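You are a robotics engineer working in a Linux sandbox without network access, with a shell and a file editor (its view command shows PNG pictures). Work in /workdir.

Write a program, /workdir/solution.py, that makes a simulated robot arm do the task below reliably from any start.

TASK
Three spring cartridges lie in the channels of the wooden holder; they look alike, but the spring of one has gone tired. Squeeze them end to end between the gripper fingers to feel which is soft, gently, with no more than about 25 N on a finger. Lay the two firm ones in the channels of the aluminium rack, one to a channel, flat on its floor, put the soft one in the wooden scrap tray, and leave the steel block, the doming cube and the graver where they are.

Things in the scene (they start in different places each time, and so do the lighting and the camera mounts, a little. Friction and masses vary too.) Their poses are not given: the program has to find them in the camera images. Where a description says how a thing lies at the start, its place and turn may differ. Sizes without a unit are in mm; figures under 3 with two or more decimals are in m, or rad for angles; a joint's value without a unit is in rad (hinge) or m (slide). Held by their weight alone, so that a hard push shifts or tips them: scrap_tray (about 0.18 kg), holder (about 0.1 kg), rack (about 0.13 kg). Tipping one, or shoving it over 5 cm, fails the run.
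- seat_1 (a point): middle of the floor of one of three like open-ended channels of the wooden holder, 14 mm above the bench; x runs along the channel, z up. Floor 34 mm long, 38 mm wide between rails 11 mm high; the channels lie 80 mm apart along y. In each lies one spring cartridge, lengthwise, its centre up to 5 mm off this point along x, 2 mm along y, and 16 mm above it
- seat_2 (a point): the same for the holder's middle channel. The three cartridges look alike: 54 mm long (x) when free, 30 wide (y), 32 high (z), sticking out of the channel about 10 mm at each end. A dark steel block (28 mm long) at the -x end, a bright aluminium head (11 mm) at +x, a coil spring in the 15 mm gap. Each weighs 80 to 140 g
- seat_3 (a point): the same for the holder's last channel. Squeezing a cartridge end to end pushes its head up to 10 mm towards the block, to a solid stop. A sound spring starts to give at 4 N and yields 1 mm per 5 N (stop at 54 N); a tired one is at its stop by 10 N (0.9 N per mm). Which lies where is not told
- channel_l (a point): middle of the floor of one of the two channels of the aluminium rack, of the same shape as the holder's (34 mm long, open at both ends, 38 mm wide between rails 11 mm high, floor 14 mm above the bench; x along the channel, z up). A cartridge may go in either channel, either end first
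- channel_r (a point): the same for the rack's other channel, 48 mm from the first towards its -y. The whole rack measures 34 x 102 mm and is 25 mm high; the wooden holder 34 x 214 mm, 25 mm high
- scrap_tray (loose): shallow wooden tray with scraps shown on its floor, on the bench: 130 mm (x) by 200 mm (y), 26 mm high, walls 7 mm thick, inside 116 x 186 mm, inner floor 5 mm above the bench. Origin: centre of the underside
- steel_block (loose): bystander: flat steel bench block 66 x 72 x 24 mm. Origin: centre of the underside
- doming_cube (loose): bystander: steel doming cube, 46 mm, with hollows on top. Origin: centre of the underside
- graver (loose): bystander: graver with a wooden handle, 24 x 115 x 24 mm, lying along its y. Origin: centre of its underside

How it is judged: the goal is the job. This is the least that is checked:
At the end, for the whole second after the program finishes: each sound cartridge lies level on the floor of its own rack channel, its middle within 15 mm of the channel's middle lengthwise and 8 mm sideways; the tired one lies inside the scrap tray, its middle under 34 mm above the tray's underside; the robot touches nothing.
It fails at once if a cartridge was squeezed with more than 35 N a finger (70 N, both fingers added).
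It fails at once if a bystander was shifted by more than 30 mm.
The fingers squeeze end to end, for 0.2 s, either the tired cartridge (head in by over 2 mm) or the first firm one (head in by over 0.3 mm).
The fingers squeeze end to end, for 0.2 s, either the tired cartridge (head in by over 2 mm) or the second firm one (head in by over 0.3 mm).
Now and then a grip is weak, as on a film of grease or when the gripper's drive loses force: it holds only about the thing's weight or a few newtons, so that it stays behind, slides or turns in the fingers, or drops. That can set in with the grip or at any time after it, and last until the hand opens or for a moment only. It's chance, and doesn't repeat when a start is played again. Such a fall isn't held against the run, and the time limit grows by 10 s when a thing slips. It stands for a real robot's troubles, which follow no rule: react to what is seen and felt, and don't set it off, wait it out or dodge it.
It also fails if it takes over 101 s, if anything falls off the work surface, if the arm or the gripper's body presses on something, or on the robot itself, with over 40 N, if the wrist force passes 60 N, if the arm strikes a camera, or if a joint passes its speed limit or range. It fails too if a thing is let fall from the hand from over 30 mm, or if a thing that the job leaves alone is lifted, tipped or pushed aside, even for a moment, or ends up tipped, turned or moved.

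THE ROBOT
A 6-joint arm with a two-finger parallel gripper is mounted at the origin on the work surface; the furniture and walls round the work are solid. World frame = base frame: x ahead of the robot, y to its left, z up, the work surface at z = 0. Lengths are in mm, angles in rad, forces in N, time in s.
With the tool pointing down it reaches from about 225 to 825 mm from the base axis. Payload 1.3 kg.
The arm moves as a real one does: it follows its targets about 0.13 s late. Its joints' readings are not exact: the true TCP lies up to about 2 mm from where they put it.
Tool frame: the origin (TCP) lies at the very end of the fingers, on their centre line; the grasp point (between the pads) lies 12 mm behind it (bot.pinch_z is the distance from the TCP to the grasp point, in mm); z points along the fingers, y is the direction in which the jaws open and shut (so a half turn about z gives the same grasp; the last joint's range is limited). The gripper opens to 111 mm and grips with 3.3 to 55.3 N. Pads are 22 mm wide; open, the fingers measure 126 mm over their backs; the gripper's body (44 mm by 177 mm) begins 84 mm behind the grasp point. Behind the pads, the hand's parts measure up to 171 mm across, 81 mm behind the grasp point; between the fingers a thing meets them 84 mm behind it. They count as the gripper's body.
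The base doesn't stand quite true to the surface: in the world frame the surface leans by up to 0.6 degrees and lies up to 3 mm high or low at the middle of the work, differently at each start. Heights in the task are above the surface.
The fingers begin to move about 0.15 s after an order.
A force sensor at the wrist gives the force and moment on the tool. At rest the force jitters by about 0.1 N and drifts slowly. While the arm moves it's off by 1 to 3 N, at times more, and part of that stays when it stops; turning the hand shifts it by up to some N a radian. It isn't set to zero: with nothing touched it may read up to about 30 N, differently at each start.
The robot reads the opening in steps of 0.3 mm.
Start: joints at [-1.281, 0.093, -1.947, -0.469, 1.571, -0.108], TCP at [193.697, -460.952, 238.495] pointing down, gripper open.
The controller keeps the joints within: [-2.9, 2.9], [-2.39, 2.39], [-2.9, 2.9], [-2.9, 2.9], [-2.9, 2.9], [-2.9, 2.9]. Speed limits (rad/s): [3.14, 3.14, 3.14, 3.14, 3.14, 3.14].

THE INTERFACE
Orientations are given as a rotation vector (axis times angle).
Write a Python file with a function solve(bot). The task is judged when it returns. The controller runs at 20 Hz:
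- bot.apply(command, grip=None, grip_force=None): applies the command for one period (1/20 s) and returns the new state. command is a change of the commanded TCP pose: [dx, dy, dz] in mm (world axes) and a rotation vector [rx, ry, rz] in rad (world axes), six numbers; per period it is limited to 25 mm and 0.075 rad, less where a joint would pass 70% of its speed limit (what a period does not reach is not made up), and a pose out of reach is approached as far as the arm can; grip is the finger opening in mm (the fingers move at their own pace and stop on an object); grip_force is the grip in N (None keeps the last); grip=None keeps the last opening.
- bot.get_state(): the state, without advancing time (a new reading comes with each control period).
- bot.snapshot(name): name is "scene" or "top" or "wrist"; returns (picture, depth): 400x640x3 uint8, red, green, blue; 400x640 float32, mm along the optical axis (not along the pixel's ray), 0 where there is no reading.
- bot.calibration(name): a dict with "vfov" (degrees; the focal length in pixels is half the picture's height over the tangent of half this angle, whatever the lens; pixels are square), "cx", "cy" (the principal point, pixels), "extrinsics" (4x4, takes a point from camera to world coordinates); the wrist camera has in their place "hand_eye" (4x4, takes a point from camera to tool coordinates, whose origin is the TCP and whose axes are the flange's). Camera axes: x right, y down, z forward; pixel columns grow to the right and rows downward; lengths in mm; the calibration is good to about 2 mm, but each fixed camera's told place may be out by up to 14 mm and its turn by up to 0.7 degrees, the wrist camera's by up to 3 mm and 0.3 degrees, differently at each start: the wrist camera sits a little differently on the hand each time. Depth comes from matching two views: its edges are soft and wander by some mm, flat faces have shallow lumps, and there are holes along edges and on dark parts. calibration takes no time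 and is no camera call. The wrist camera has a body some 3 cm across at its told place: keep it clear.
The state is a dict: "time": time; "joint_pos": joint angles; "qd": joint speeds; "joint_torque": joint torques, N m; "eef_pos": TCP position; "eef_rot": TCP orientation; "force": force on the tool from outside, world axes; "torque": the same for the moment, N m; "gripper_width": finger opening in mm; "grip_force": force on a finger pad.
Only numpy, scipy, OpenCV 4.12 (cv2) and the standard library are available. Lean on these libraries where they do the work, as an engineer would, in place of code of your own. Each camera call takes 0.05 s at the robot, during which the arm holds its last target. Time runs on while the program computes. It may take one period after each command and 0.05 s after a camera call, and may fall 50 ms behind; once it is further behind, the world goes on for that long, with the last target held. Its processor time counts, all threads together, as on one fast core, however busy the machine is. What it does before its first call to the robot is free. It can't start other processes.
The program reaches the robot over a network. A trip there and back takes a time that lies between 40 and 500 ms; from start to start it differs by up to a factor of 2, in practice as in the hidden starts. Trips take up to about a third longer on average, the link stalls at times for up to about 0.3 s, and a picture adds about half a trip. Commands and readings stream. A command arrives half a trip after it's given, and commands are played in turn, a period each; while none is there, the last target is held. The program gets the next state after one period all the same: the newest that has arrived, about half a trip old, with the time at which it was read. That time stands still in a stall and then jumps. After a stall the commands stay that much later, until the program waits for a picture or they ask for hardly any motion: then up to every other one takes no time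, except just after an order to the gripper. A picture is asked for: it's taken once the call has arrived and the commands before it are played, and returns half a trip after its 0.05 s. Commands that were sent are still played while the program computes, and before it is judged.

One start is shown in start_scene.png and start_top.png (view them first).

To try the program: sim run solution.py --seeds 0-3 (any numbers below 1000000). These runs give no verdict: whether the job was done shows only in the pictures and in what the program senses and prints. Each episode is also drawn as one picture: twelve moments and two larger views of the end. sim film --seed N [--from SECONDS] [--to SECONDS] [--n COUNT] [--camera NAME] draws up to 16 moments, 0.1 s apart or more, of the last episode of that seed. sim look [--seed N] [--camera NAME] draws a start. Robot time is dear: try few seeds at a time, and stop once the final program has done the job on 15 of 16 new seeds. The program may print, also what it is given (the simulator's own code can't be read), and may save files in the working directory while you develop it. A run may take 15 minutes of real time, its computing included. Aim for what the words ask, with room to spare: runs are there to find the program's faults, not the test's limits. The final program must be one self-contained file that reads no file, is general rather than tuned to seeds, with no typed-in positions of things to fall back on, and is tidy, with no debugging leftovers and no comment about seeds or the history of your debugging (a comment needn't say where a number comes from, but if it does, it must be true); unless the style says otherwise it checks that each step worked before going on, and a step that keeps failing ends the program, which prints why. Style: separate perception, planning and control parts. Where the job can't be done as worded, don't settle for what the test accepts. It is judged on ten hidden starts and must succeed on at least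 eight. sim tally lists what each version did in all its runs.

View /workdir/start_scene.png

View /workdir/start_top.png

```bash
cd /workdir; ls -la; sim --help; nproc; python3 -c "import numpy,scipy,cv2,sys;print(sys.version,numpy.__version__,scipy.__version__)"; python3 -c "import matplotlib"
```

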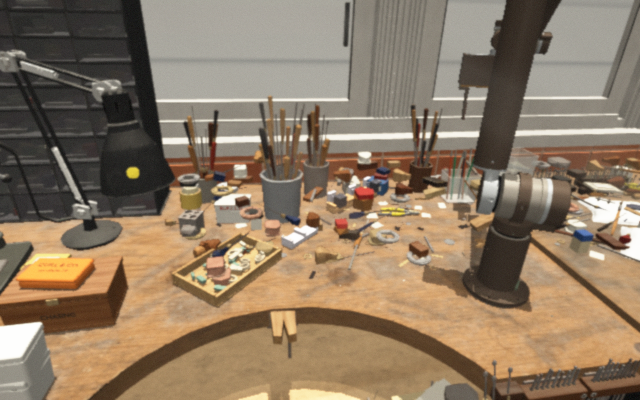

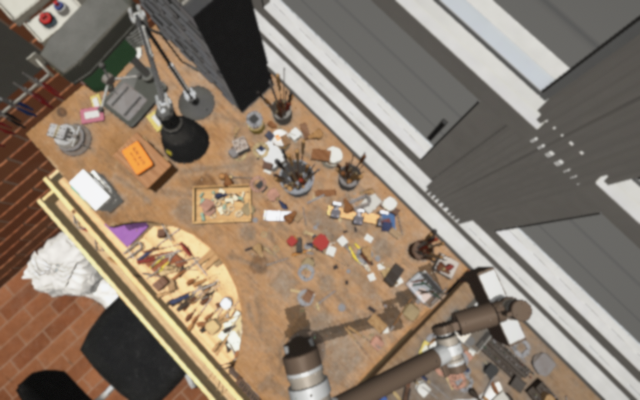

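```text
total 780
drwxr-xr-x  3 agent agent   4096 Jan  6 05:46 .
drwxr-xr-x 23 root  root    4096 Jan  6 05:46 ..
drwxr-xr-x  2 agent agent   4096 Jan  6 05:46 pics
-rw-r--r--  1 agent agent 416789 Jan  1  1970 start_scene.png
-rw-r--r--  1 agent agent 364645 Jan  1  1970 start_top.png
usage: sim [-h] {run,look,film,tally} ...

positional arguments:
  {run,look,film,tally}

options:
  -h, --help            show this help message and exit
4
3.13.15 (main, Aug  5 2026, 12:25:43) [GCC 15.3.0] 2.3.5 1.16.1
Traceback (most recent call last):
  File "<string>", line 1, in <module>
    import matplotlib
ModuleNotFoundError: No module named 'matplotlib'
```

```bash
cd /workdir; sim run --help; sim look --help; sim film --help; mkdir -p d; cat > cap.py <<'E'
import numpy as np, pickle, time, os
def solve(bot):
    s=bot.get_state(); print(s, bot.pinch_z, [a for a in dir(bot) if not a.startswith('_')])
    out={'s':s}
    for n in ['scene','top','wrist']:
        out[n]=(bot.snapshot(n),bot.calibration(n)); print(n,out[n][1],bot.get_state()['time'])
    pickle.dump(out,open('d/cap_%d.pkl'%int(out['top'][0][0].sum()%100000),'wb'))
E
sim run cap.py --seeds 0-3; ls -lat d pics
```

```text
usage: sim run [-h] [--seeds SEEDS] [--film] program

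positional arguments:
  program

options:
  -h, --help     show this help message and exit
  --seeds SEEDS
  --film
usage: sim look [-h] [--seed SEED] [--camera CAMERA]

options:
  -h, --help       show this help message and exit
  --seed SEED
  --camera CAMERA
usage: sim film [-h] [--seed SEED] [--from START] [--to STOP] [--n N]
                [--camera CAMERA]

options:
  -h, --help       show this help message and exit
  --seed SEED
  --from START
  --to STOP
  --n N
  --camera CAMERA
seed 0: ran (1.79 s)
  peaks (forces smoothed over 0.04 s; joint_speed as a share of its limit): {'wrist_N': 1.89, 'joint_speed': 0.02}
  printed:
    {'time': 0.0, 'joint_pos': array([-1.27961934,  0.10391121, -1.95381363, -0.45947435,  1.57279211,
           -0.10765094]), 'qd': array([ 0.00564809, -0.03963274,  0.04970885, -0.06318474, -0.00808649,
           -0.00053754]), 'joint_torque': array([-1.90205413e-02, -1.05738185e+01,  8.08549393e+00, -1.83092791e+00,
           -2.28058205e-03,  2.92070788e-03]), 'eef_pos': array([ 193.30846811, -456.40508973,  228.48107207]), 'eef_rot': array([-2.60142114,  1.72675791,  0.03096687]), 'force': array([ 2.85625779,  5.49725172, -9.20837631]), 'torque': array([ 0.16845376, -0.0127089 ,  0.04555993]), 'grip_force': 0.0, 'gripper_width': 111.11500000000001} 11.5 ['Unreachable', 'apply', 'calibration', 'get_state', 'pinch_z', 'snapshot']
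    scene {'vfov': 54.85890172188469, 'cx': 318.3229548129184, 'cy': 197.43107064127364, 'extrinsics': array([[-8.36167973e-01, -2.17682588e-01,  5.03425677e-01,
            -9.02792505e+01],
           [-5.47847188e-01,  3.75336200e-01, -7.47653794e-01,
             7.43505665e+02],
           [-2.62026683e-02, -9.00964499e-01, -4.33100903e-01,
             5.11121662e+02],
           [ 0.00000000e+00,  0.00000000e+00,  0.00000000e+00,
             1.00000000e+00]])} 0.125
    top {'vfov': 54.09975352530968, 'cx': 319.77646496950535, 'cy': 201.06280123027037, 'extrinsics': array([[-3.06980894e-03, -9.87973522e-01,  1.54592678e-01,
             2.95980266e+02],
           [-9.99987196e-01,  3.65481304e-03,  3.50009379e-03,
            -3.99628181e+01],
           [-4.02300732e-03, -1.54579954e-01, -9.87972091e-01,
             1.34767776e+03],
           [ 0.00000000e+00,  0.00000000e+00,  0.00000000e+00,
             1.00000000e+00]])} 0.2667
    wrist {'vfov': 59.79686988265351, 'cx': 319.8738550263677, 'cy': 197.84275761397242, 'hand_eye': array([[ 5.20601660e-04, -9.70427805e-01, -2.41390978e-01,
             6.86526294e+01],
           [ 9.99998564e-01,  8.94515579e-04, -1.43941534e-03,
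             2.49102602e+00],
           [ 1.61277666e-03, -2.41389882e-01,  9.70426877e-01,
            -1.65286008e+02],
           [ 0.00000000e+00,  0.00000000e+00,  0.00000000e+00,
             1.00000000e+00]])} 0.45
seed 1: ran (1.97 s)
  peaks (forces smoothed over 0.04 s; joint_speed as a share of its limit): {'wrist_N': 0.04, 'joint_speed': 0.0}
  printed:
    {'time': 0.0, 'joint_pos': array([-1.28484027,  0.09282773, -1.94763338, -0.45942107,  1.56775957,
           -0.10758956]), 'qd': array([-6.12741572e-04, -2.18502541e-04,  1.47576366e-03,  4.02456478e-05,
            5.45711187e-04,  9.23485675e-04]), 'joint_torque': array([ 9.08280998e-02, -1.64191177e+01,  1.20406741e+01, -1.63114881e+00,
            9.09269803e-03,  6.81093718e-03]), 'eef_pos': array([ 190.42177606, -459.69713403,  236.7478221 ]), 'eef_rot': array([-2.60933356,  1.74187452,  0.01538435]), 'force': array([ 0.82071057, -5.2353258 , -2.37435962]), 'torque': array([0.02009565, 0.00539824, 0.00777797]), 'grip_force': 0.0, 'gripper_width': 111.11500000000001} 11.5 ['Unreachable', 'apply', 'calibration', 'get_state', 'pinch_z', 'snapshot']
    scene {'vfov': 54.85890172188469, 'cx': 318.3229548129184, 'cy': 197.43107064127364, 'extrinsics': array([[-8.11305636e-01, -2.53150438e-01,  5.26970607e-01,
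            -6.65894356e+01],
           [-5.84622131e-01,  3.51860792e-01, -7.31034163e-01,
             7.67333450e+02],
           [-3.58676429e-04, -9.01170816e-01, -4.33463992e-01,
             5.02932143e+02],
           [ 0.00000000e+00,  0.00000000e+00,  0.00000000e+00,
             1.00000000e+00]])} 0.1667
    top {'vfov': 54.09975352530968, 'cx': 319.77646496950535, 'cy': 201.06280123027037, 'extrinsics': array([[-1.88727191e-02, -9.92234996e-01,  1.22937110e-01,
             2.96679750e+02],
           [-9.99821816e-01,  1.87780632e-02, -1.92866733e-03,
            -3.94019309e+01],
           [-3.94829595e-04, -1.22951603e-01, -9.92412589e-01,
             1.33552904e+03],
           [ 0.00000000e+00,  0.00000000e+00,  0.00000000e+00,
             1.00000000e+00]])} 0.3917
    wrist {'vfov': 59.79686988265351, 'cx': 319.8738550263677, 'cy': 197.84275761397242, 'hand_eye': array([[ 5.20601660e-04, -9.70427805e-01, -2.41390978e-01,
             6.86525864e+01],
           [ 9.99998564e-01,  8.94515579e-04, -1.43941534e-03,
             2.49153996e+00],
           [ 1.61277666e-03, -2.41389882e-01,  9.70426877e-01,
            -1.65284602e+02],
           [ 0.00000000e+00,  0.00000000e+00,  0.00000000e+00,
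             1.00000000e+00]])} 0.625
seed 2: ran (2.13 s)
  peaks (forces smoothed over 0.04 s; joint_speed as a share of its limit): {'wrist_N': 1.9, 'joint_speed': 0.02}
  printed:
    {'time': 0.0, 'joint_pos': array([-1.27820483,  0.10393504, -1.95381196, -0.45948831,  1.57507496,
           -0.10756585]), 'qd': array([ 0.00375662, -0.03974145,  0.0518333 , -0.06113975, -0.01337494,
           -0.00072762]), 'joint_torque': array([-4.46150104e-02, -1.05842237e+01,  8.08085280e+00, -1.83043137e+00,
           -1.55413004e-03, -5.27014128e-03]), 'eef_pos': array([ 194.44443441, -455.98802346,  228.47380963]), 'eef_rot': array([-2.60110336,  1.724116  ,  0.02870667]), 'force': array([-0.21348774, -1.9993957 , -7.90095198]), 'torque': array([ 0.05389419, -0.11560306,  0.0290358 ]), 'grip_force': 0.0, 'gripper_width': 111.11500000000001} 11.5 ['Unreachable', 'apply', 'calibration', 'get_state', 'pinch_z', 'snapshot']
    scene {'vfov': 54.85890172188469, 'cx': 318.3229548129184, 'cy': 197.43107064127364, 'extrinsics': array([[-8.18225887e-01, -2.48171912e-01,  5.18572174e-01,
            -9.84888426e+01],
           [-5.74858980e-01,  3.63543614e-01, -7.33057429e-01,
             7.48970353e+02],
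           [-6.59933847e-03, -8.97912436e-01, -4.40124648e-01,
             5.08515213e+02],
           [ 0.00000000e+00,  0.00000000e+00,  0.00000000e+00,
             1.00000000e+00]])} 0.2417
    top {'vfov': 54.09975352530968, 'cx': 319.77646496950535, 'cy': 201.06280123027037, 'extrinsics': array([[-3.03633241e-02, -9.87238588e-01,  1.56326708e-01,
             2.76501727e+02],
           [-9.99404302e-01,  3.25524737e-02,  1.14620298e-02,
            -6.09977925e+01],
           [-1.64045792e-02, -1.55885559e-01, -9.87638893e-01,
             1.37086150e+03],
           [ 0.00000000e+00,  0.00000000e+00,  0.00000000e+00,
             1.00000000e+00]])} 0.4917
    wrist {'vfov': 59.79686988265351, 'cx': 319.8738550263677, 'cy': 197.84275761397242, 'hand_eye': array([[ 5.20601660e-04, -9.70427805e-01, -2.41390978e-01,
             6.86548009e+01],
           [ 9.99998564e-01,  8.94515579e-04, -1.43941534e-03,
             2.48964251e+00],
           [ 1.61277666e-03, -2.41389882e-01,  9.70426877e-01,
            -1.65281820e+02],
           [ 0.00000000e+00,  0.00000000e+00,  0.00000000e+00,
             1.00000000e+00]])} 0.7667
seed 3: ran (2.01 s)
  peaks (forces smoothed over 0.04 s; joint_speed as a share of its limit): {'wrist_N': 0.02, 'joint_speed': 0.0}
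  printed:
    {'time': 0.0, 'joint_pos': array([-1.27629668,  0.09283579, -1.95408432, -0.45951836,  1.57661597,
           -0.10760456]), 'qd': array([ 1.37569053e-04, -6.17562817e-05,  2.14362355e-04,  9.27943782e-04,
            4.18632662e-03, -3.40993270e-04]), 'joint_torque': array([-1.06122067e-01, -1.64448976e+01,  7.96653267e+00, -1.57761787e+00,
           -2.05048765e-03, -1.04005567e-03]), 'eef_pos': array([ 195.53508445, -455.15606793,  233.82348141]), 'eef_rot': array([-2.60767475,  1.72480094,  0.01418384]), 'force': array([ 2.59310232, -0.00883125,  0.24527908]), 'torque': array([-0.00872614, -0.03285169,  0.02551448]), 'grip_force': 0.0, 'gripper_width': 111.11500000000001} 11.5 ['Unreachable', 'apply', 'calibration', 'get_state', 'pinch_z', 'snapshot']
    scene {'vfov': 54.85890172188469, 'cx': 318.3229548129184, 'cy': 197.43107064127364, 'extrinsics': array([[-8.09233239e-01, -2.54295638e-01,  5.29599182e-01,
            -9.04624528e+01],
           [-5.87377147e-01,  3.32741207e-01, -7.37747502e-01,
             7.64510058e+02],
           [ 1.13865004e-02, -9.08084257e-01, -4.18632691e-01,
             5.03715358e+02],
           [ 0.00000000e+00,  0.00000000e+00,  0.00000000e+00,
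             1.00000000e+00]])} 0.175
    top {'vfov': 54.09975352530968, 'cx': 319.77646496950535, 'cy': 201.06280123027037, 'extrinsics': array([[-1.20703232e-02, -9.88913452e-01,  1.48001663e-01,
             2.79704096e+02],
           [-9.99922856e-01,  1.23711383e-02,  1.11210311e-03,
            -5.53349809e+01],
           [-2.93072278e-03, -1.47976822e-01, -9.88986487e-01,
             1.36074762e+03],
           [ 0.00000000e+00,  0.00000000e+00,  0.00000000e+00,
             1.00000000e+00]])} 0.4
    wrist {'vfov': 59.79686988265351, 'cx': 319.8738550263677, 'cy': 197.84275761397242, 'hand_eye': array([[ 5.20601660e-04, -9.70427805e-01, -2.41390978e-01,
             6.86532545e+01],
           [ 9.99998564e-01,  8.94515579e-04, -1.43941534e-03,
             2.49046707e+00],
           [ 1.61277666e-03, -2.41389882e-01,  9.70426877e-01,
            -1.65285307e+02],
           [ 0.00000000e+00,  0.00000000e+00,  0.00000000e+00,
             1.00000000e+00]])} 0.65
4 run
d:
total 21016
-rw-r--r-- 1 agent agent 5377726 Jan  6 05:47 cap_12008.pkl
drwxr-xr-x 2 agent agent    4096 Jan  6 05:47 .
-rw-r--r-- 1 agent agent 5377726 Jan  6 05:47 cap_84695.pkl
-rw-r--r-- 1 agent agent 5377726 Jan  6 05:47 cap_937.pkl
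-rw-r--r-- 1 agent agent 5377726 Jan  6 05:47 cap_35752.pkl
drwxr-xr-x 4 agent agent    4096 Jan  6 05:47 ..

pics:
total 8
drwxr-xr-x 4 agent agent 4096 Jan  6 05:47 ..
drwxr-xr-x 2 agent agent 4096 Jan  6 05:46 .
```

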